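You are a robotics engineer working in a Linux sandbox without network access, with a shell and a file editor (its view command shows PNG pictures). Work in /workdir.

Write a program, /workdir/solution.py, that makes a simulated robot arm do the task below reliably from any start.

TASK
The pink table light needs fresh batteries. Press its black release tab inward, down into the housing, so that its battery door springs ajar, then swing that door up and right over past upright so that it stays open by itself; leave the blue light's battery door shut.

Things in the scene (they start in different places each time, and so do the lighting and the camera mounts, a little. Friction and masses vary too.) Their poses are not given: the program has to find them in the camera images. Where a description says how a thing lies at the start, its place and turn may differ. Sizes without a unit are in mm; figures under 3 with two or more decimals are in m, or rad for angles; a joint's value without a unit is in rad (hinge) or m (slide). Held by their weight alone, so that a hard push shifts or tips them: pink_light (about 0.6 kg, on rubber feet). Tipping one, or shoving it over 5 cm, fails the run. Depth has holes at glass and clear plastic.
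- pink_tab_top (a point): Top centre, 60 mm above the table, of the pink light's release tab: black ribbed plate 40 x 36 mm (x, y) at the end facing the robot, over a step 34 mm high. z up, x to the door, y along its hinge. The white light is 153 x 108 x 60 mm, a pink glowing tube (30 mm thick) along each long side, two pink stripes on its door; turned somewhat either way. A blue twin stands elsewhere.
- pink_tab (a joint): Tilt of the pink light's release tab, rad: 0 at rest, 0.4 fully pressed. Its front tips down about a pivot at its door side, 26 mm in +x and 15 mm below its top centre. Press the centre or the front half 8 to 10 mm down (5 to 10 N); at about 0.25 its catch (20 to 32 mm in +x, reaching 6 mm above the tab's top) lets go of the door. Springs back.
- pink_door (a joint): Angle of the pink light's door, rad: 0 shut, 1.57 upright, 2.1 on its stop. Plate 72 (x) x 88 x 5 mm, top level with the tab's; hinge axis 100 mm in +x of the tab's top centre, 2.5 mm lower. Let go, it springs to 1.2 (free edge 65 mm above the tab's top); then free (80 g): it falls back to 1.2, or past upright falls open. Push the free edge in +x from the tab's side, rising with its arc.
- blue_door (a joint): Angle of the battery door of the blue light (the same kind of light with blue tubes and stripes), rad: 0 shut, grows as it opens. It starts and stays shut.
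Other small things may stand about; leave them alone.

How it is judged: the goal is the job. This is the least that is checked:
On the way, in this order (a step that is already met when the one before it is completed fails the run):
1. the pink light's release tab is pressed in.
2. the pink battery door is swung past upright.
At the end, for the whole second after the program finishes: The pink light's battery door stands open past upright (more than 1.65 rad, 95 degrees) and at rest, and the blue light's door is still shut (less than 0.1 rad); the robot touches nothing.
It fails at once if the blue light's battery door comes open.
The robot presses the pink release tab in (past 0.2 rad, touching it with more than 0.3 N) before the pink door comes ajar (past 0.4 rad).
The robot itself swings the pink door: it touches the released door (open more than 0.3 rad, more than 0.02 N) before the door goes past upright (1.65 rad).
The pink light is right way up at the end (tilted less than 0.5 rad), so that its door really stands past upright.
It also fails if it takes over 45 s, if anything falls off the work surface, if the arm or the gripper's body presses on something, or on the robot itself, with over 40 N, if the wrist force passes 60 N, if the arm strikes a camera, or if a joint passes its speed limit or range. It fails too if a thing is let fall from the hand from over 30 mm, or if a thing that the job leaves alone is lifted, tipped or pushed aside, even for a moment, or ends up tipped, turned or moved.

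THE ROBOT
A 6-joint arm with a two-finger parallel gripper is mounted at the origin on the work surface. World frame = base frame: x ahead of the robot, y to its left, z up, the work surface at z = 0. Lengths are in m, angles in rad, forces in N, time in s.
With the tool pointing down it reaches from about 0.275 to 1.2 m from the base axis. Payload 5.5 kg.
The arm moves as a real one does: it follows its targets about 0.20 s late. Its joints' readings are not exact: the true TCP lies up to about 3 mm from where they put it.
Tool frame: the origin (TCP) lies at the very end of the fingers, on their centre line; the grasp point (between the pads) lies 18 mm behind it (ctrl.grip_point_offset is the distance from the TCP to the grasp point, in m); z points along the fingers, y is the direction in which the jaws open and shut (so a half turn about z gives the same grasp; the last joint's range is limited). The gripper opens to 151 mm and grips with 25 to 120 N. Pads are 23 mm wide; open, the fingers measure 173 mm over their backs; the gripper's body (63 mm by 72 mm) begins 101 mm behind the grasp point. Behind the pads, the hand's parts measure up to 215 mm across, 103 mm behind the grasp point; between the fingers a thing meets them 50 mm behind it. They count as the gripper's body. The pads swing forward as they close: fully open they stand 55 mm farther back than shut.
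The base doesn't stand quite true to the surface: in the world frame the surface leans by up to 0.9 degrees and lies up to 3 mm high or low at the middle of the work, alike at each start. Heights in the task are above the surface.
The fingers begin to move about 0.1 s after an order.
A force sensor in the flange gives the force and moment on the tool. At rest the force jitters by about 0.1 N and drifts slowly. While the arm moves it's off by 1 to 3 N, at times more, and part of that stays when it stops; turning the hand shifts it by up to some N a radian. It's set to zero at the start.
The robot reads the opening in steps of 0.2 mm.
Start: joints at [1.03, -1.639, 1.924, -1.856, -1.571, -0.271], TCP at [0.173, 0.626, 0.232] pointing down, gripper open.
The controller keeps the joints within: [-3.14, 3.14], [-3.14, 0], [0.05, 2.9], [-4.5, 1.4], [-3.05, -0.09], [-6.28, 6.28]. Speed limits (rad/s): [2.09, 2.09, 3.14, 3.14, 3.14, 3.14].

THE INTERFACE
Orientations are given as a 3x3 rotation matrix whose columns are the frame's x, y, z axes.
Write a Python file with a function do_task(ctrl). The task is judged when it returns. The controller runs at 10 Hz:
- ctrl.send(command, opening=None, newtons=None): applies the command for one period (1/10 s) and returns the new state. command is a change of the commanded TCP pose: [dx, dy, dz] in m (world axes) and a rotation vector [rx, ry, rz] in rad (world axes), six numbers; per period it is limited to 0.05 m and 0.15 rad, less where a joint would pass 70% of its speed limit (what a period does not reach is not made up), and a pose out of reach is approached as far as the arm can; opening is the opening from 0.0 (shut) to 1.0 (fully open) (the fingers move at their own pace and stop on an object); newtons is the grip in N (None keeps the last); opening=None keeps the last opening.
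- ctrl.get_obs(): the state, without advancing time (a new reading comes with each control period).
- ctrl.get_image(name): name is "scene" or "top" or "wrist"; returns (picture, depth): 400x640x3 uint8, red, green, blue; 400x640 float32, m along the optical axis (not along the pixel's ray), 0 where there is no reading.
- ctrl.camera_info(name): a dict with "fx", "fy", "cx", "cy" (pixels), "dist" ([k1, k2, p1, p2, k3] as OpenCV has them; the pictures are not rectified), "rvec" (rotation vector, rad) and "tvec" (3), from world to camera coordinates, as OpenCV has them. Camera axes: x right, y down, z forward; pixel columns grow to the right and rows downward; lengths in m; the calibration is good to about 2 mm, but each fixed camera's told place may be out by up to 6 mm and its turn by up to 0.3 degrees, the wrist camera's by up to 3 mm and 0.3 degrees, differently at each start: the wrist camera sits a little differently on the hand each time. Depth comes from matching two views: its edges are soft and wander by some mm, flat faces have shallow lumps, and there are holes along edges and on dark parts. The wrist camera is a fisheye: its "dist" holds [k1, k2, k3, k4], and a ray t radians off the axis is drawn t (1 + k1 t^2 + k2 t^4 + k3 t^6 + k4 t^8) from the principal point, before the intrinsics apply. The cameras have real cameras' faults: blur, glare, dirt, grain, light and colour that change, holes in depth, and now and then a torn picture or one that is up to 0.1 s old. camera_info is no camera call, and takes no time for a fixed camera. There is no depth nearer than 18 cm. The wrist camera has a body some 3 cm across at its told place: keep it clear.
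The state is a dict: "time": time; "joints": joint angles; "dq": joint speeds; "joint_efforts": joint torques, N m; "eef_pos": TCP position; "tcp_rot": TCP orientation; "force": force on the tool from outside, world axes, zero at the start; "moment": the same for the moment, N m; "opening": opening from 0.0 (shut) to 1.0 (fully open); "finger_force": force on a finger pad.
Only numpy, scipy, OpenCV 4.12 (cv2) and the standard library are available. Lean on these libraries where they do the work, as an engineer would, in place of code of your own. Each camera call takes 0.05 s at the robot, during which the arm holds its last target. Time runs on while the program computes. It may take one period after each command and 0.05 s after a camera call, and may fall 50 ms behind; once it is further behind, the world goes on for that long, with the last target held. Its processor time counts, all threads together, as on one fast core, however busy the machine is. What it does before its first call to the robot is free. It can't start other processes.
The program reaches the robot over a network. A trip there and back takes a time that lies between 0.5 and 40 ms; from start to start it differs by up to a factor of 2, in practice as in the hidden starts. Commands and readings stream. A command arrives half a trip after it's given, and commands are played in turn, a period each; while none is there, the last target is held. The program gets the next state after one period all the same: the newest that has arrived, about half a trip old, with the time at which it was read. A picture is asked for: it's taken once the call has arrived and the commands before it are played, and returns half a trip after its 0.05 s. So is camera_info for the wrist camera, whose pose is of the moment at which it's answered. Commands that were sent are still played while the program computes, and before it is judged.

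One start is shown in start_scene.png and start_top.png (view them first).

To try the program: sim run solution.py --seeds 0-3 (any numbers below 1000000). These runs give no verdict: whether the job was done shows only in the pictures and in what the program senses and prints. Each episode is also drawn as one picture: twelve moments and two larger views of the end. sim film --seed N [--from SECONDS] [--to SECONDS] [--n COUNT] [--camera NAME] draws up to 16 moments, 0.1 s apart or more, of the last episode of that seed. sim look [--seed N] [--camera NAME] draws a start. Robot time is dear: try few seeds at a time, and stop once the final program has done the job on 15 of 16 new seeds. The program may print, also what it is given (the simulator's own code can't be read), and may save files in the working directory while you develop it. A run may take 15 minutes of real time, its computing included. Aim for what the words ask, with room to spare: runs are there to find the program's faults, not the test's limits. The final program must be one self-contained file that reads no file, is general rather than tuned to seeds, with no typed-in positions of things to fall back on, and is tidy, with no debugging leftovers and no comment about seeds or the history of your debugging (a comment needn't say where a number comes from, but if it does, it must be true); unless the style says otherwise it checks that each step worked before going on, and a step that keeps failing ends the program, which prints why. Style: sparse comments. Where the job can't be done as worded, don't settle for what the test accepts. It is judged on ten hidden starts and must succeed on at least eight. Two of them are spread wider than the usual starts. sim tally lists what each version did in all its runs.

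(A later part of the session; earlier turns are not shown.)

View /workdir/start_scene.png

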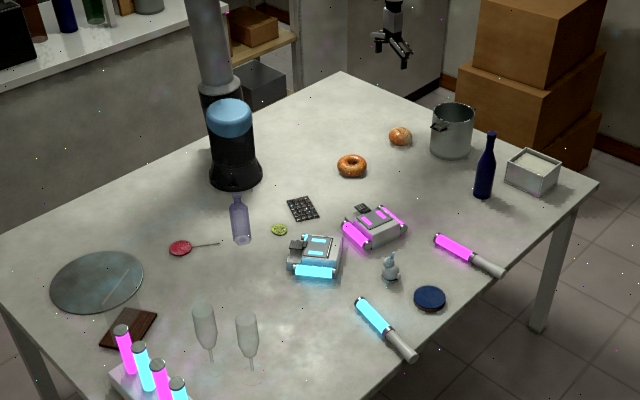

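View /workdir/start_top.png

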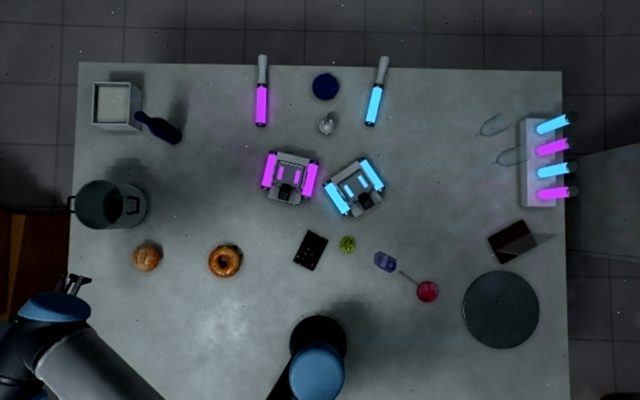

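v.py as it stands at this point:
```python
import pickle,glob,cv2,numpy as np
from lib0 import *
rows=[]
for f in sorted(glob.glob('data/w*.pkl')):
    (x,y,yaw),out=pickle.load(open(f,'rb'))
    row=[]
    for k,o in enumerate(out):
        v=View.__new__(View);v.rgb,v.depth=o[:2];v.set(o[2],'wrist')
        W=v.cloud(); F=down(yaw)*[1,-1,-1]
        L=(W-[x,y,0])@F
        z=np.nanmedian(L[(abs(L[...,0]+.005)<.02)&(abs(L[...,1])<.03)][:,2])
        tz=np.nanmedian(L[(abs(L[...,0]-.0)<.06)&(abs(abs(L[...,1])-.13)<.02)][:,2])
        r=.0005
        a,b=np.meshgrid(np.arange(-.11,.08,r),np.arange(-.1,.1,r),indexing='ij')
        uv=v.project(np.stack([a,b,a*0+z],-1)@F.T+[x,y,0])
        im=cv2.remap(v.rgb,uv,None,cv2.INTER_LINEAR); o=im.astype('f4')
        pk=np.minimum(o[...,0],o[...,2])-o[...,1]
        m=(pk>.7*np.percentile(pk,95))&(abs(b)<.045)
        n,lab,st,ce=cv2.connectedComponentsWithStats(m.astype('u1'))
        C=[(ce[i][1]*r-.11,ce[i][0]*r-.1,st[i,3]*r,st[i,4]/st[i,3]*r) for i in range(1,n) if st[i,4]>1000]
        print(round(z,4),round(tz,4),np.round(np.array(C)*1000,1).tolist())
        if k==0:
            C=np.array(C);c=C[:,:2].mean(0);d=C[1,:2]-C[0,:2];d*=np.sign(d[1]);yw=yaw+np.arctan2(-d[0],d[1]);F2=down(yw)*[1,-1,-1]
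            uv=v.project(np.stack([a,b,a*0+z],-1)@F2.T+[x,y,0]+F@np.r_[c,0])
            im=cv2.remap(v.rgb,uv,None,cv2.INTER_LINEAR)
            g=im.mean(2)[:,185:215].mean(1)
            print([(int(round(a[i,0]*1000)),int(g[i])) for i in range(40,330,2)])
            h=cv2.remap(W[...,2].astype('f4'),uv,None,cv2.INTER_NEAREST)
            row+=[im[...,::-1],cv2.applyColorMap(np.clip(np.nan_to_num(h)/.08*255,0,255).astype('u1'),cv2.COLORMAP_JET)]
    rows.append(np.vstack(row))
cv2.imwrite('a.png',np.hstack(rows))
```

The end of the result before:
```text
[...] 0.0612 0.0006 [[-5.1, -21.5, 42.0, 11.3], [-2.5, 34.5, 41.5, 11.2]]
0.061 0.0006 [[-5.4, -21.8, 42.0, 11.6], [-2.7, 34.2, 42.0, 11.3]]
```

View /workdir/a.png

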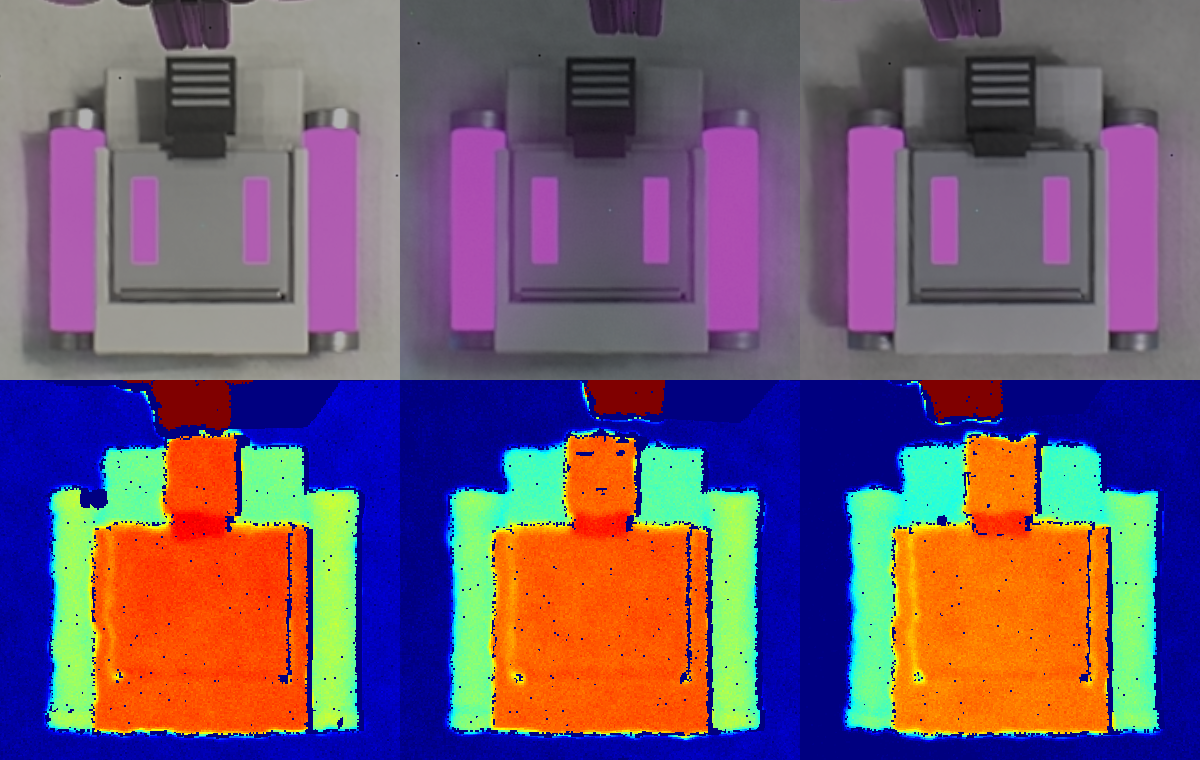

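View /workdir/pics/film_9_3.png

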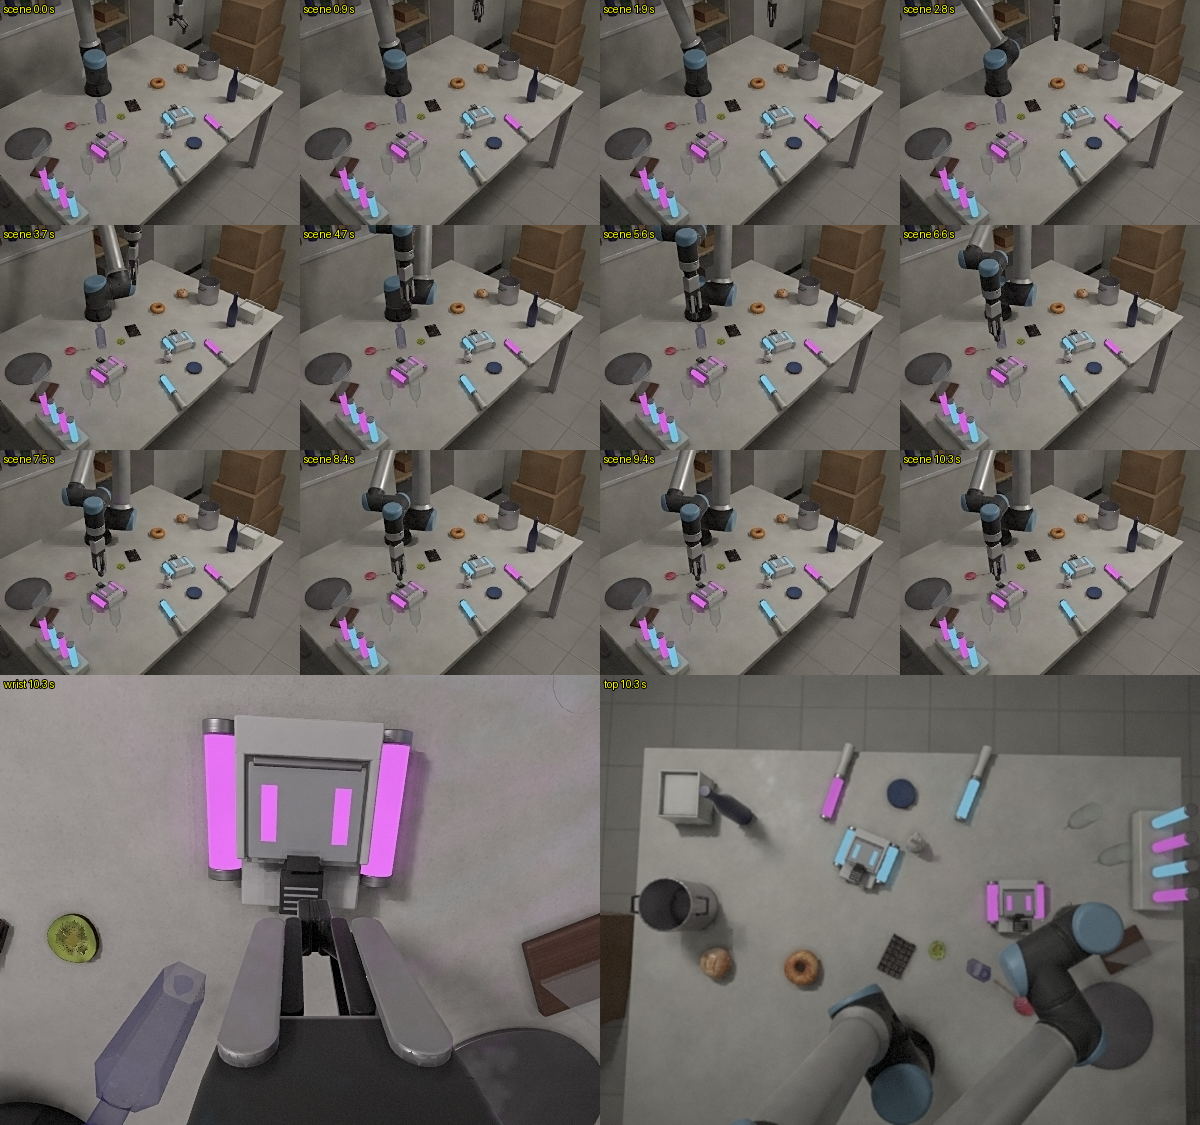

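```bash
cd /workdir; cat > solution.py <<'E'
"""Release the pink light's battery door and swing it open, using the shut fingers.

Light frame: origin at the top centre of the release tab, x towards the door, z up.
"""
import cv2
import numpy as np
from scipy.spatial.transform import Rotation

PERIOD = 0.1
TRIES = 3

LID_HEIGHT = 0.060
HINGE_X, HINGE_Z = 0.100, -0.0025
DOOR_LENGTH, DOOR_HALF_THICKNESS = 0.072, 0.0025
# Pink bars, mirrored in y: centre x, centre |y|, length, width.
STRIPE = (0.062, 0.028, 0.042, 0.0115)
TUBE = (0.067, 0.069, 0.104, 0.030)

PAD_HALF_WIDTH = 0.0115
TRAVEL_HEIGHT = 0.36
LOOK_POINT = (0.010, 0.0, 0.140)
PRESS_X = -0.009
PRESS_DEPTH = 0.009
TOUCH_FORCE, PRESS_FORCE_LIMIT, SWING_FORCE_LIMIT, CRASH_FORCE = 1.5, 13.0, 8.0, 30.0
EDGE_OVERLAP = 0.015
AJAR, SWING_END, OPEN = 0.6, 1.95, 1.8


class StepFailed(Exception):
    pass


class Frame:
    def __init__(self, origin, yaw):
        self.origin, self.yaw = np.asarray(origin, float), yaw
        self.rot = Rotation.from_euler("z", yaw).as_matrix()

    def to_world(self, points):
        return np.asarray(points) @ self.rot.T + self.origin

    def to_local(self, points):
        return (points - self.origin) @ self.rot


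class View:
    """One colour and depth picture with its calibration."""

    def __init__(self, ctrl, name):
        self.rgb, self.depth = ctrl.get_image(name)
        info = ctrl.camera_info(name)
        self.lens = cv2.fisheye if name == "wrist" else cv2
        self.rot = Rotation.from_rotvec(info["rvec"]).as_matrix()
        self.shift = np.asarray(info["tvec"], float)
        self.matrix = np.array([[info["fx"], 0, info["cx"]], [0, info["fy"], info["cy"]], [0, 0, 1]])
        self.dist = np.asarray(info["dist"], float)

    def colours(self, grid):
        """Colours seen at a 2-D grid of world points."""
        points = grid.reshape(-1, 1, 3) @ self.rot.T + self.shift
        pixels = self.lens.projectPoints(points, np.zeros(3), np.zeros(3), self.matrix, self.dist)[0]
        pixels = pixels.reshape(*grid.shape[:2], 2).astype(np.float32)
        return cv2.remap(self.rgb, pixels, None, cv2.INTER_LINEAR).astype(np.float32)

    def cloud(self):
        """World points of every second pixel that has depth."""
        rows, cols = 2 * np.array(np.nonzero(self.depth[::2, ::2]))
        if not len(rows):
            return np.empty((0, 3))
        pixels = np.stack([cols, rows], -1).astype(float)[:, None]
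        rays = self.lens.undistortPoints(pixels, self.matrix, self.dist)[:, 0]
        points = np.c_[rays, np.ones(len(rays))] * self.depth[rows, cols, None]
        return (points - self.shift) @ self.rot


def plane_grid(x_range, y_range, cell):
    x, y = np.meshgrid(np.arange(*x_range, cell), np.arange(*y_range, cell), indexing="ij")
    return np.dstack([x, y, np.zeros_like(x)])


def match_bars(view, frame, grid, cell, bars, yaws):
    """Fit the pink bars to a grid in the frame's xy plane; return (light frame, correlation)."""
    rgb = view.colours(frame.to_world(grid))
    pink = np.sqrt(np.maximum(np.minimum(rgb[..., 0], rgb[..., 2]) - rgb[..., 1], 0))
    # Fixed faint noise keeps the normalised correlation low on featureless patches.
    pink += np.random.default_rng(0).normal(0, 0.3, pink.shape).astype(np.float32)
    half = int(max(y + width for _, y, _, width in bars) / cell) + 2
    patch = (plane_grid((-half, half + 1), (-half, half + 1), 1) * cell)
    best = (None, -1.0)
    for yaw in yaws:
        local = Frame(np.zeros(3), yaw).to_local(patch) + [STRIPE[0], 0, 0]
        template = np.zeros(patch.shape[:2], np.float32)
        for x, y, length, width in bars:
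            inset = np.minimum(length / 2 - abs(local[..., 0] - x), width / 2 - abs(abs(local[..., 1]) - y))
            template += np.clip(inset / cell + 0.5, 0, 1)
        scores = cv2.matchTemplate(pink, template, cv2.TM_CCOEFF_NORMED)
        _, score, _, (col, row) = cv2.minMaxLoc(scores)
        if score > best[1]:
            centre = Frame(frame.to_world(grid[row + half, col + half]), frame.yaw + yaw)
            best = (Frame(centre.to_world([-STRIPE[0], 0, 0]), centre.yaw), score)
    return best


def rough_fit(view):
    cell = 0.006
    grid = plane_grid((0.15, 1.05), (-0.75, 0.75), cell)
    light, score = match_bars(view, Frame([0, 0, 0.04], 0), grid, cell, [STRIPE, TUBE],
                              np.radians(np.arange(-80, 81, 5)))
    light.origin[2] = LID_HEIGHT
    return light if score > 0.55 else None


def close_fit(view, guess):
    points = guess.to_local(view.cloud())
    on_lid = np.all(abs(points - [STRIPE[0], 0, 0]) < [0.025, 0.03, 0.02], axis=1)
    if on_lid.sum() < 100:
        return None
    lid = Frame(guess.to_world([0, 0, np.median(points[on_lid, 2])]), guess.yaw)
    cell = 0.001
    grid = plane_grid((-0.01, 0.135), (-0.075, 0.075), cell)
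    light, score = match_bars(view, lid, grid, cell, [STRIPE], np.radians(np.arange(-12, 13)))
    tab, door = (view.colours(light.to_world(plane_grid(span, (-0.012, 0.012), 0.002))).mean()
                 for span in ((0.006, 0.018), (0.045, 0.08)))
    return light if score > 0.6 and tab < 0.8 * door else None


def agreed(measure, same, attempts=6):
    """Measure until two results agree, so that one bad picture cannot mislead."""
    results = []
    for _ in range(attempts):
        result = measure()
        if result is None:
            continue
        if any(same(result, earlier) for earlier in results):
            return result
        results.append(result)
    return None


def within(distance, turn):
    return lambda a, b: np.linalg.norm(a.origin - b.origin) < distance and abs(a.yaw - b.yaw) < turn


def door_angle(view, light):
    """The door's angle from the depth points around its hinge; None if it is not seen."""
    x, y, z = (light.to_local(view.cloud()) - [HINGE_X, 0, HINGE_Z]).T
    radius, angle = np.hypot(x, z), np.arctan2(z, -x)
    angle = angle[(abs(y) < 0.035) & (radius > 0.035) & (radius < 0.062)]
    raised = angle[(angle > 0.25) & (angle < 2.4)]
    if len(raised) > 40:
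        return float(np.median(raised))
    return 0.0 if np.sum(abs(angle) < 0.15) > 200 else None


class Arm:
    """Moves the shut gripper, always pointing down, with its x axis at a given yaw."""

    def __init__(self, ctrl):
        self.ctrl = ctrl
        self.state = ctrl.get_obs()
        self.adopt_pose()

    def adopt_pose(self):
        self.pos = np.array(self.state["eef_pos"])
        self.rot = Rotation.from_matrix(self.state["tcp_rot"])
        self.yaw = np.arctan2(self.state["tcp_rot"][1][0], self.state["tcp_rot"][0][0])

    def step(self, pos, yaw=None, force_limit=CRASH_FORCE):
        self.yaw = self.yaw if yaw is None else yaw
        rot = Rotation.from_euler("xz", [np.pi, self.yaw])
        command = np.r_[pos - self.pos, (rot * self.rot.inv()).as_rotvec()]
        self.state = self.ctrl.send(command, opening=0.0, newtons=25)
        self.pos, self.rot = np.array(pos), rot
        if np.linalg.norm(self.state["force"]) > force_limit:
            raise StepFailed("the hand ran into something")

    def hold(self, periods):
        """Stand still; return the mean force."""
        forces = []
        for _ in range(periods):
            self.step(self.pos)
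            forces.append(self.state["force"])
        return np.mean(forces, axis=0)

    def ramp(self, distance, turn, speed):
        duration = max(distance / speed, abs(turn) / 0.7, 0.5)
        return (1 - np.cos(np.linspace(0, np.pi, int(duration / PERIOD) + 2)[1:])) / 2

    def move(self, pos, yaw=None, speed=0.15):
        start, start_yaw = self.pos, self.yaw
        turn = 0.0 if yaw is None else yaw - start_yaw
        for s in self.ramp(np.linalg.norm(pos - start), turn, speed):
            self.step(start + s * (pos - start), start_yaw + s * turn)

    def travel(self, pos, yaw, speed=0.25):
        """Rise, then go round the base at travel height to above pos."""
        self.move(np.r_[self.pos[:2], TRAVEL_HEIGHT])
        start = np.array([np.hypot(*self.pos[:2]), np.arctan2(self.pos[1], self.pos[0]), self.yaw])
        change = np.array([np.hypot(*pos[:2]), np.arctan2(pos[1], pos[0]), yaw]) - start
        for s in self.ramp(np.hypot(change[0], change[1] * (start[0] + change[0] / 2)), change[2], speed):
            radius, bearing, heading = start + s * change
            self.step(np.array([radius * np.cos(bearing), radius * np.sin(bearing), TRAVEL_HEIGHT]), heading)

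    def reach(self, pos, yaw=None):
        """Move, come to rest and check the arrival."""
        for _ in range(TRIES):
            self.move(pos, yaw)
            self.hold(4)
            if np.linalg.norm(self.state["eef_pos"] - pos) < 0.002:
                return
            self.hold(3)
            self.adopt_pose()
        raise StepFailed("the arm cannot reach its target")


def locate_light(ctrl, arm):
    for camera in ("top", "scene"):
        light = agreed(lambda: rough_fit(View(ctrl, camera)), within(0.015, 0.2), attempts=4)
        if light is None:
            continue
        arm.travel(light.to_world(LOOK_POINT), light.yaw)
        for back in (0.01, 0.035):
            arm.reach(light.to_world(np.subtract(LOOK_POINT, [back, 0, 0])), light.yaw)
            fit = agreed(lambda: close_fit(View(ctrl, "wrist"), light), within(0.003, 0.04))
            if fit is not None:
                return fit
    raise StepFailed("the pink light was not found")


def inspect_door(ctrl, arm, light):
    """Lift the hand clear and measure the door's angle."""
    for forward in (0.0, 0.04):
        arm.reach(light.to_world(np.add(LOOK_POINT, [forward, 0, 0])))
        angle = agreed(lambda: door_angle(View(ctrl, "wrist"), light), lambda a, b: abs(a - b) < 0.05)
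        if angle is not None:
            return angle
    raise StepFailed("the door's angle cannot be measured")


def press_tab(arm, light, depth):
    """Feel for the tab, press it down by depth (or until it bottoms out) and let it go."""
    above = light.to_world([PRESS_X, 0, 0.008])
    arm.reach(above, light.yaw)
    rest = arm.hold(3)[2]
    floor = light.origin[2] - 0.010
    while arm.state["force"][2] - rest < TOUCH_FORCE and arm.pos[2] > floor:
        arm.step(arm.pos - [0, 0, 0.0007])
    if arm.state["force"][2] - rest >= TOUCH_FORCE:
        floor = arm.state["eef_pos"][2] - depth
        while arm.state["force"][2] - rest < PRESS_FORCE_LIMIT and arm.pos[2] > floor:
            arm.step(arm.pos - [0, 0, 0.0005])
        arm.hold(5)
    arm.move(above)


def pushing_point(angle):
    """TCP, in the light frame, at which the pads' side meets the door at this angle."""
    lever = DOOR_LENGTH - EDGE_OVERLAP * (angle > np.pi / 2)
    x = HINGE_X - lever * np.cos(angle) - DOOR_HALF_THICKNESS - PAD_HALF_WIDTH
    return np.array([x, 0, HINGE_Z + DOOR_LENGTH * np.sin(angle) - EDGE_OVERLAP])


def swing_door(arm, light, angle):
    """Push the free edge along its arc past upright, then back away."""
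    start = pushing_point(min(angle, 1.3))
    arm.reach(light.to_world(start - [0.025, 0, 0]), light.yaw)
    limit = np.linalg.norm(arm.hold(2)) + SWING_FORCE_LIMIT
    arm.move(light.to_world(start - [0.008, 0, 0]), speed=0.03)
    for gap in np.arange(0.006, 0, -0.002):
        arm.step(light.to_world(start - [gap, 0, 0]), force_limit=limit)
    for target in np.arange(min(angle, 1.3), SWING_END, 0.025):
        arm.step(light.to_world(pushing_point(target)), force_limit=limit)
    arm.hold(4)
    arm.move(light.to_world(pushing_point(np.pi / 2) - [0.03, 0, 0]))


def open_door(ctrl, arm):
    light = locate_light(ctrl, arm)
    for attempt in range(TRIES):
        press_tab(arm, light, PRESS_DEPTH + 0.002 * attempt)
        angle = inspect_door(ctrl, arm, light)
        print(f"after pressing the tab the door is at {angle:.2f} rad")
        if angle > AJAR:
            break
    else:
        raise StepFailed("pressing the tab does not release the door")
    for _ in range(TRIES):
        swing_door(arm, light, angle)
        angle = inspect_door(ctrl, arm, light)
        print(f"after the swing the door is at {angle:.2f} rad")
        if angle > OPEN:
            return
        if angle < AJAR:
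            raise StepFailed("the door has shut again")
    raise StepFailed("the door does not stay open")


def do_task(ctrl):
    arm = Arm(ctrl)
    try:
        open_door(ctrl, arm)
        print("done: the pink door stands open")
    except StepFailed as reason:
        print(f"stopped: {reason}")
        for _ in range(10):
            arm.step(arm.pos + [0, 0, 0.005], force_limit=np.inf)
E
cat > wrap.txt <<'E'

import pickle as _pk, time as _t
_do=do_task
class _C:
    def __init__(s,c): s.c=c; s.log=[]; s.im=[]
    def get_obs(s): return s.c.get_obs()
    def send(s,*a,**k):
        o=s.c.send(*a,**k); s.log.append(o); return o
    def get_image(s,n):
        s.last=s.c.get_image(n); return s.last
    def camera_info(s,n):
        i=s.c.camera_info(n); s.im.append((n,s.last,i,s.c.get_obs()['time'])); return i
_mb=match_bars
def match_bars(*a):
    r=_mb(*a); print('fit',np.round(r[0].origin,4),round(r[0].yaw,3),round(r[1],2)); _L[:]=[r[0].origin,r[0].yaw]; return r
_L=[]
def do_task(ctrl):
    c=_C(ctrl)
    try: _do(c)
    finally:
        n='data/r%d.pkl'%int(_t.time()*1000); print(n); _pk.dump((c.log,c.im,_L),open(n,'wb'))
E
cat > off.py <<'E'
import pickle,glob,time,numpy as np,solution as S
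class F:
    def __init__(s,im,i): s.im,s.i=im,i
    def get_image(s,n): return s.im
    def camera_info(s,n): return s.i
mb=S.match_bars
def m(*a):
    r=mb(*a); print('  fit',np.round(r[0].origin,4),round(r[0].yaw,3),round(r[1],2)); return r
S.match_bars=m
if __name__=='__main__':
  for f in sorted(glob.glob('data/p*.pkl')):
    d=pickle.load(open(f,'rb'))
    for n in ('top','scene'):
        t=time.process_time(); S.rough_fit(S.View(F(d[n][0],d[n+'_i']),n)); print(n,time.process_time()-t)
  for f in sorted(glob.glob('data/w*.pkl')):
    (x,y,yaw),out=pickle.load(open(f,'rb'))
    g=S.Frame([x-.067*np.cos(yaw),y-.067*np.sin(yaw),.06],yaw)
    for o in out:
        t=time.process_time(); v=S.View(F(o[:2],o[2]),'wrist'); r=S.close_fit(v,g); print(r is not None,time.process_time()-t,r and S.door_angle(v,r))
E
python3 off.py
```

```text
  fit [ 0.418 -0.336  0.04 ] 0.0 0.79
top 0.11034327300000002
  fit [ 0.424 -0.324  0.04 ] 0.0 0.48
scene 0.02982969099999999
  fit [0.5283 0.193  0.04  ] -0.524 0.81
top 0.029236620000000046
  fit [0.5043 0.217  0.04  ] -0.524 0.6
scene 0.029433861000000006
  fit [0.5618 0.2722 0.04  ] -0.436 0.8
top 0.026675031000000127
  fit [0.5498 0.2902 0.04  ] -0.436 0.52
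scene 0.023575079
  fit [ 0.5072 -0.1916  0.04  ] 0.611 0.83
top 0.030143692
  fit [ 0.5678 -0.6158  0.04  ] -0.436 0.47
scene 0.026829198999999804
  fit [0.5297 0.1832 0.04  ] -0.349 0.78
top 0.026775390000000066
  fit [0.5177 0.2012 0.04  ] -0.349 0.6
scene 0.023567799000000056
  fit [ 0.4358 -0.2798  0.04  ] -0.436 0.85
top 0.02830482099999987
  fit [ 0.4298 -0.2798  0.04  ] -0.436 0.78
scene 0.02680495999999999
  fit [0.5559 0.2666 0.0647] -0.454 0.91
True 0.036849193999999974 0.0
  fit [0.5568 0.2662 0.0645] -0.454 0.89
True 0.03452566299999993 0.0
  fit [0.5559 0.2666 0.0644] -0.454 0.93
True 0.034474222999999915 0.0
  fit [ 0.5112 -0.2012  0.0631] 0.628 0.85
True 0.034215322999999964 0.0
  fit [ 0.5112 -0.2012  0.0629] 0.628 0.84
True 0.034609123000000075 0.0
  fit [ 0.5112 -0.2012  0.0628] 0.628 0.81
True 0.034229773000000074 0.0
  fit [ 0.4186 -0.3305  0.061 ] 0.035 0.9
True 0.03247801299999997 0.0
  fit [ 0.4186 -0.3305  0.0608] 0.035 0.9
True 0.03190446300000005 0.0
  fit [ 0.4186 -0.3315  0.061 ] 0.035 0.91
True 0.03303754300000006 0.0
```

```bash
cd /workdir; cat solution.py wrap.txt > dev.py; sim run dev.py --seeds 0-2
cat > tr.py <<'E'
import pickle,sys,glob,numpy as np,solution as S
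f=sorted(glob.glob('data/r*.pkl'))[int(sys.argv[1])]
log,im,L=pickle.load(open(f,'rb')); fr=S.Frame(*L)
for o in log:
    p=fr.to_local(o['eef_pos'])*1000
    if p[2]<12 or (p[2]<62 and p[0]>45): print('%.1f'%o['time'],np.round(p,1),np.round(o['force']@fr.rot,1))
E
python3 tr.py 0
```

```text
seed 0: ran (20.95 s)
  peaks (forces smoothed over 0.04 s; joint_speed as a share of its limit): {'wrist_N': 4.64, 'joint_speed': 0.28}
  printed:
    fit [0.5283 0.193  0.04  ] -0.524 0.81
    fit [0.5283 0.193  0.04  ] -0.524 0.81
    fit [0.5205 0.1894 0.0639] -0.524 0.93
    fit [0.5205 0.1894 0.0642] -0.524 0.93
    after pressing the tab the door is at 1.29 rad
    after the swing the door is at 2.10 rad
    done: the pink door stands open
    data/r1799223310649.pkl
seed 1: ran (22.69 s, 0.05 s of it while the program computed)
  peaks (forces smoothed over 0.04 s; joint_speed as a share of its limit): {'wrist_N': 5.7, 'joint_speed': 0.32}
  printed:
    fit [ 0.5072 -0.1916  0.04  ] 0.611 0.83
    fit [ 0.5072 -0.1916  0.04  ] 0.611 0.84
    fit [ 0.5099 -0.2007  0.0628] 0.611 0.86
    fit [ 0.5099 -0.2007  0.0633] 0.611 0.85
    after pressing the tab the door is at 1.27 rad
    after the swing the door is at 2.08 rad
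    done: the pink door stands open
    data/r1799223313174.pkl
seed 2: ran (20.77 s)
  peaks (forces smoothed over 0.04 s; joint_speed as a share of its limit): {'wrist_N': 5.82, 'joint_speed': 0.26}
  printed:
    fit [0.5618 0.2722 0.04  ] -0.436 0.8
    fit [0.5618 0.2722 0.04  ] -0.436 0.8
    fit [0.5557 0.2662 0.0646] -0.436 0.92
    fit [0.5557 0.2662 0.0647] -0.436 0.92
    after pressing the tab the door is at 1.28 rad
    after the swing the door is at 2.08 rad
    done: the pink door stands open
    data/r1799223311578.pkl
seed 0 drawn, picture: /workdir/pics/film_12_0.png
seed 1 drawn, picture: /workdir/pics/film_12_1.png
seed 2 drawn, picture: /workdir/pics/film_12_2.png
3 run
6.5 [-8.7  0.1 11.5] [ 5.9 -4.7 -0.3]
6.6 [-9.   0.   9.3] [ 6.3 -4.6  0.1]
6.7 [-9.   0.   8.5] [ 6.2 -3.8  0.1]
6.8 [-9.   0.   8.2] [ 5.8 -4.   0.2]
6.9 [-9.   0.   8.1] [ 5.7 -4.2  0.3]
7.0 [-9.  0.  8.] [ 5.6 -3.8  0. ]
7.1 [-9.  0.  8.] [ 5.6 -3.8  0.1]
7.2 [-9.   0.1  7.8] [ 5.7 -3.6  0. ]
7.3 [-9.   0.   7.3] [ 6.3 -4.  -0.2]
7.4 [-9.   0.   6.7] [ 6.4 -4.2  0.1]
7.5 [-9.  0.  6.] [ 6.8 -4.1 -0. ]
7.6 [-9.   0.   5.3] [ 6.8 -3.7 -0.2]
7.7 [-9.   0.   4.6] [ 6.7 -3.6 -0.3]
7.8 [-9.   0.   3.9] [ 6.7 -3.2 -0.3]
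7.9 [-9.   0.   3.2] [ 6.6 -3.4 -0. ]
8.0 [-9.   0.   2.5] [ 6.6 -3.8  0.1]
8.1 [-9.   0.   1.8] [ 6.8 -3.2  0.2]
8.2 [-9.   0.   1.1] [ 6.7 -3.9  0.2]
8.3 [-9.   0.   0.4] [ 6.6 -4.1  0.4]
8.4 [-9.1  0.  -0.3] [ 3.9 -4.6  3. ]
8.5 [-9.2  0.1 -1. ] [ 3.6 -4.1  3.2]
8.6 [-9.2  0.1 -1.6] [ 3.3 -4.4  3.3]
8.7 [-9.2  0.1 -2.2] [ 3.  -4.4  3.3]
8.8 [-9.2  0.1 -2.7] [ 3.2 -4.2  3.2]
8.9 [-9.2  0.  -3.3] [ 2.9 -4.3  2.9]
9.0 [-9.2  0.1 -3.8] [ 3.  -4.6  3.3]
9.1 [-9.2  0.1 -4.2] [ 2.7 -4.7  3. ]
9.2 [-9.2  0.1 -4.7] [ 3.1 -4.8  3.1]
9.3 [-9.3  0.1 -5.3] [ 3.1 -4.7  3.3]
9.4 [-9.3  0.1 -5.7] [ 3.2 -4.4  3.1]
9.5 [-9.3  0.1 -6.2] [ 3.1 -4.5  2.4]
9.6 [-9.2  0.1 -6.7] [ 3.3 -4.7  3.3]
9.7 [-9.3  0.1 -7.3] [ 3.3 -5.   3.1]
9.8 [-9.3  0.1 -7.8] [ 3.3 -4.9  3. ]
9.9 [-9.2  0.1 -8.2] [ 3.2 -4.9  3.3]
10.0 [-9.2  0.1 -8.8] [ 3.5 -5.2  3.3]
10.1 [-9.2  0.1 -9.1] [ 3.2 -4.9  3.5]
10.2 [-9.3  0.  -9.2] [ 3.3 -4.8  3.4]
10.3 [-9.3  0.1 -9.3] [ 3.5 -4.9  3.5]
10.4 [-9.2  0.1 -9.3] [ 3.4 -4.7  3.3]
10.5 [-9.3  0.1 -9.3] [ 3.5 -4.6  3.3]
10.6 [-9.2  0.  -8.9] [ 4.5 -4.5  3. ]
10.7 [-9.1  0.  -7.3] [ 6.7 -4.3  1.9]
10.8 [-8.9  0.  -4.4] [ 6.8 -4.8  0.6]
10.9 [-8.9  0.1 -0.8] [ 6.9 -4.1 -0.2]
11.0 [-9.   0.   2.9] [ 6.7 -4.  -1.4]
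11.1 [-8.9  0.   5.7] [ 6.5 -5.1 -1.3]
11.2 [-8.8 -0.   8.5] [ 5.6 -4.4 -2.2]
14.2 [46.   0.  51.8] [ 5.4 -4.2  0.2]
14.3 [49.6  0.  51.8] [ 5.8 -4.6 -0.3]
14.4 [53.3  0.  51.8] [ 6.3 -4.7 -0. ]
14.5 [56.   0.  51.8] [ 6.5 -4.6 -0.2]
14.6 [58.1  0.  51.8] [ 6.  -4.8 -0.2]
14.7 [60.1  0.  51.8] [ 6.1 -4.  -1. ]
14.8 [62.1  0.  51.8] [ 6.1 -4.1 -0.4]
14.9 [64.1  0.  51.8] [ 6.5 -4.6 -0.5]
15.0 [66.  0. 52.] [ 5.3 -4.2 -0. ]
15.1 [67.8  0.  52.3] [ 5.4 -4.7  0.6]
15.2 [69.6  0.  52.7] [ 5.1 -4.8  0.5]
15.3 [71.3  0.  53. ] [ 5.8 -4.7  0.2]
15.4 [73.1  0.  53.3] [ 5.9 -5.  -0.2]
15.5 [74.9  0.  53.6] [ 5.3 -4.9 -0.3]
15.6 [76.7  0.  53.9] [ 6.1 -5.2 -0. ]
15.7 [78.5  0.  54.1] [ 6.6 -3.8 -0.4]
15.8 [80.3  0.  54.3] [ 5.9 -3.7 -0.6]
15.9 [82.1  0.  54.4] [ 5.4 -4.1 -0.1]
16.0 [83.9  0.  54.5] [ 5.1 -3.5 -0.3]
16.1 [85.5  0.  54.5] [ 5.7 -4.  -0. ]
16.2 [87.1  0.  54.5] [ 5.6 -4.2 -0.3]
16.3 [88.5  0.  54.4] [ 5.8 -4.2  0.2]
16.4 [90.   0.  54.3] [ 5.1 -5.   0.2]
16.5 [91.4  0.  54.1] [ 5.8 -3.9 -0.2]
16.6 [92.8  0.  54. ] [ 6.  -4.1 -0.3]
16.7 [94.2  0.  53.7] [ 5.5 -4.  -0.2]
16.8 [95.6  0.  53.4] [ 5.6 -4.1 -0.5]
16.9 [97.   0.  53.1] [ 6.2 -4.1 -0.1]
17.0 [98.4  0.  52.7] [ 6.1 -4.8 -0.3]
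17.1 [99.9  0.  52.4] [ 6.1 -4.   0.6]
17.2 [101.2   0.   51.9] [ 5.8 -4.3  0.2]
17.3 [102.6   0.   51.4] [ 6.4 -4.5 -0.2]
17.4 [103.9   0.   50.8] [ 6.4 -4.9 -0.4]
17.5 [105.3   0.   50.2] [ 6.3 -5.2 -0.7]
17.6 [106.1   0.   49.8] [ 6.  -5.5 -1.3]
17.7 [106.5   0.   49.6] [ 5.9 -5.5 -1.4]
17.8 [106.7   0.   49.6] [ 5.7 -5.1 -1.1]
17.9 [106.7   0.   49.6] [ 5.8 -5.1 -1.3]
18.0 [105.5   0.   49.7] [ 6.6 -4.9 -0.3]
18.1 [101.1   0.   50.1] [ 7.3 -3.6 -0.2]
18.2 [92.8  0.  50.9] [ 7.3 -4.5 -1.3]
18.3 [82.   0.1 52. ] [ 7.3 -4.2 -0.4]
18.4 [71.2  0.1 53.1] [ 6.1 -3.9  0.7]
18.5 [63.1  0.1 53.9] [ 6.7 -3.9 -0.4]
18.6 [57.9  0.  55.8] [ 6.7 -4.2 -0.5]
18.7 [53.  -0.  61.5] [ 7.1 -3.8 -1.7]
```

View /workdir/pics/film_12_0.png

```bash
cd /workdir; sim film --seed 0 --from 7.5 --to 19 --n 16 --camera wrist; python3 tr.py 1 | sed -n 14,48p;  python3 tr.py 2 | sed -n 14,48p
```

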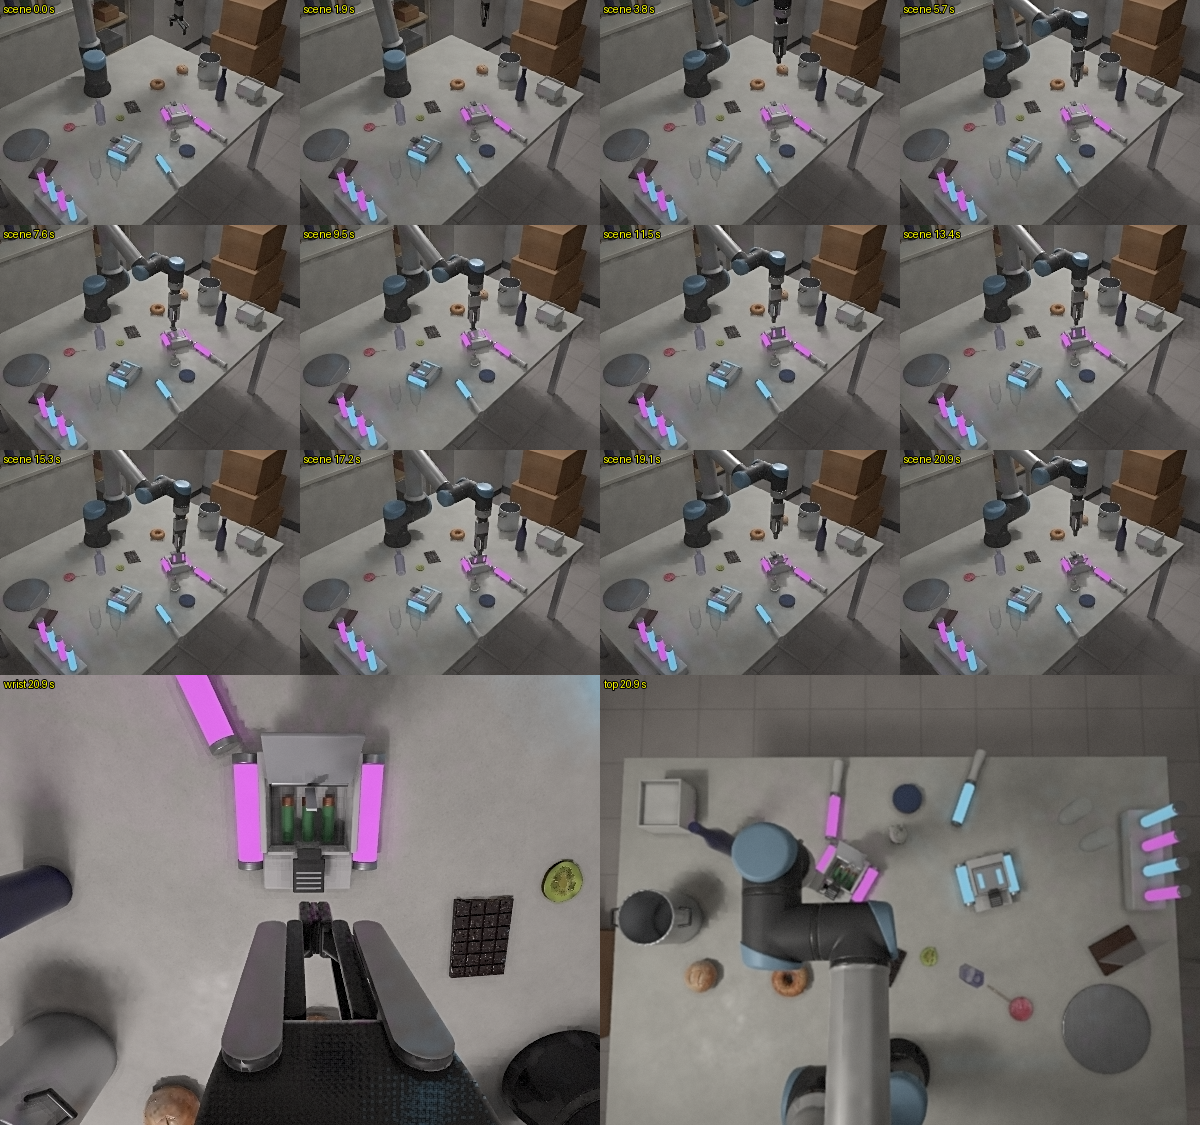

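```text
picture: /workdir/pics/part_0_0.png
7.6 [-9.   0.   3.9] [-1.6 -1.4  0.7]
7.7 [-9.   0.   3.2] [-1.8 -1.8 -0.2]
7.8 [-9.  -0.   2.5] [-1.8 -1.6 -0.3]
7.9 [-9.   0.   1.8] [-1.6 -1.7 -0.1]
8.0 [-9.   0.   1.1] [-1.1 -1.7  0.5]
8.1 [-9.  -0.   0.4] [-1.2 -1.4  0.8]
8.2 [-9.1  0.1 -0.3] [-4.2 -1.6  2.8]
8.3 [-9.3  0.1 -1. ] [-5.7 -1.5  3.4]
8.4 [-9.3  0.1 -1.7] [-5.6 -1.4  3.9]
8.5 [-9.3  0.1 -2.2] [-5.2 -1.7  3.4]
8.6 [-9.3  0.1 -2.7] [-5.1 -1.8  3.3]
8.7 [-9.3  0.1 -3.2] [-5.3 -1.8  3.1]
8.8 [-9.3  0.1 -3.7] [-4.5 -2.1  3.4]
8.9 [-9.3  0.1 -4.3] [-4.8 -1.5  3.3]
9.0 [-9.3  0.1 -4.8] [-5.  -1.4  3.3]
9.1 [-9.3  0.1 -5.3] [-5.2 -1.3  3.2]
9.2 [-9.3  0.1 -5.7] [-5.  -1.8  3. ]
9.3 [-9.3  0.1 -6.3] [-5.  -1.6  2.7]
9.4 [-9.3  0.1 -6.8] [-5.3 -1.6  3.3]
9.5 [-9.3  0.1 -7.3] [-5.2 -2.1  3.4]
9.6 [-9.3  0.1 -7.8] [-5.5 -1.8  3.6]
9.7 [-9.3  0.1 -8.3] [-5.2 -1.8  3.7]
9.8 [-9.4  0.1 -8.8] [-5.6 -1.6  3.3]
9.9 [-9.3  0.1 -9.1] [-5.4 -1.8  3.1]
10.0 [-9.3  0.1 -9.3] [-5.5 -1.7  3.1]
10.1 [-9.3  0.1 -9.3] [-5.5 -1.7  2.9]
10.2 [-9.3  0.1 -9.3] [-5.4 -1.8  2.9]
10.3 [-9.3  0.  -9.4] [-5.1 -1.7  2.8]
10.4 [-9.3  0.1 -8.9] [-4.5 -1.6  2.6]
10.5 [-9.2  0.  -7.4] [-2.5 -1.8  1.2]
10.6 [-8.9  0.  -4.5] [-0.4 -2.  -0.1]
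10.7 [-8.9  0.  -0.8] [-0.1 -0.3 -0.1]
10.8 [-8.9  0.   2.9] [-0.9 -1.4 -0.3]
10.9 [-8.9  0.1  5.7] [-0.8 -2.1 -0.6]
11.0 [-8.8 -0.1  8.5] [-0.7 -2.2 -0.9]
9.1 [-9.   0.   3.9] [-1.9  0.7  0.9]
9.2 [-9.  -0.   3.2] [-1.7  0.9  0.8]
9.3 [-9.  -0.   2.5] [-1.9  1.2  0.8]
9.4 [-9.   0.   1.8] [-2.   1.   0.7]
9.5 [-9.  -0.   1.1] [-1.6  1.1  0.6]
9.6 [-9.  -0.   0.4] [-1.7  0.9  0.8]
9.7 [-9.  -0.  -0.3] [-1.5  1.   1.5]
9.8 [-9. -0. -1.] [-2.1  1.2  1.1]
9.9 [-9.  -0.  -1.7] [-2.3  1.4  0.4]
10.0 [-9.  -0.  -2.4] [-3.8  1.3  2.6]
10.1 [-9.2 -0.1 -3.1] [-5.3  1.4  3.8]
10.2 [-9.3 -0.1 -3.7] [-6.   1.5  4.1]
10.3 [-9.3 -0.1 -4.2] [-5.8  1.2  3.9]
10.4 [-9.3 -0.2 -4.7] [-5.6  1.1  4.3]
10.5 [-9.3 -0.2 -5.2] [-5.6  1.3  3.9]
10.6 [-9.3 -0.2 -5.7] [-5.6  0.9  3.6]
10.7 [-9.3 -0.2 -6.2] [-5.3  0.7  3.7]
10.8 [-9.3 -0.2 -6.7] [-5.3  0.8  3.7]
10.9 [-9.3 -0.2 -7.2] [-5.1  0.9  3.7]
11.0 [-9.3 -0.2 -7.7] [-5.2  0.8  3.3]
11.1 [-9.3 -0.2 -8.2] [-5.   0.8  3. ]
11.2 [-9.3 -0.2 -8.7] [-5.6  0.9  3.2]
11.3 [-9.3 -0.2 -9.2] [-5.6  0.8  3.3]
11.4 [-9.3 -0.2 -9.7] [-5.7  0.3  3.3]
11.5 [ -9.3  -0.2 -10.2] [-5.5  0.6  3.4]
11.6 [ -9.3  -0.2 -10.7] [-5.4  0.3  3.2]
11.7 [ -9.3  -0.2 -11. ] [-5.4  0.3  3. ]
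11.8 [ -9.3  -0.2 -11.2] [-5.9  0.2  3.1]
11.9 [ -9.3  -0.2 -11.2] [-5.8  0.3  3. ]
12.0 [ -9.3  -0.2 -11.3] [-5.6  0.1  3. ]
12.1 [ -9.3  -0.2 -11.2] [-5.6  0.3  2.7]
12.2 [ -9.3  -0.1 -10.8] [-4.6  0.4  2.5]
12.3 [-9.1 -0.1 -9.1] [-1.9 -0.2  1.3]
12.4 [-9.  -0.1 -6. ] [-1.7  0.5  1.2]
12.5 [-9.  -0.  -1.9] [-1.8  1.2  0.3]
```

View /workdir/pics/part_0_0.png

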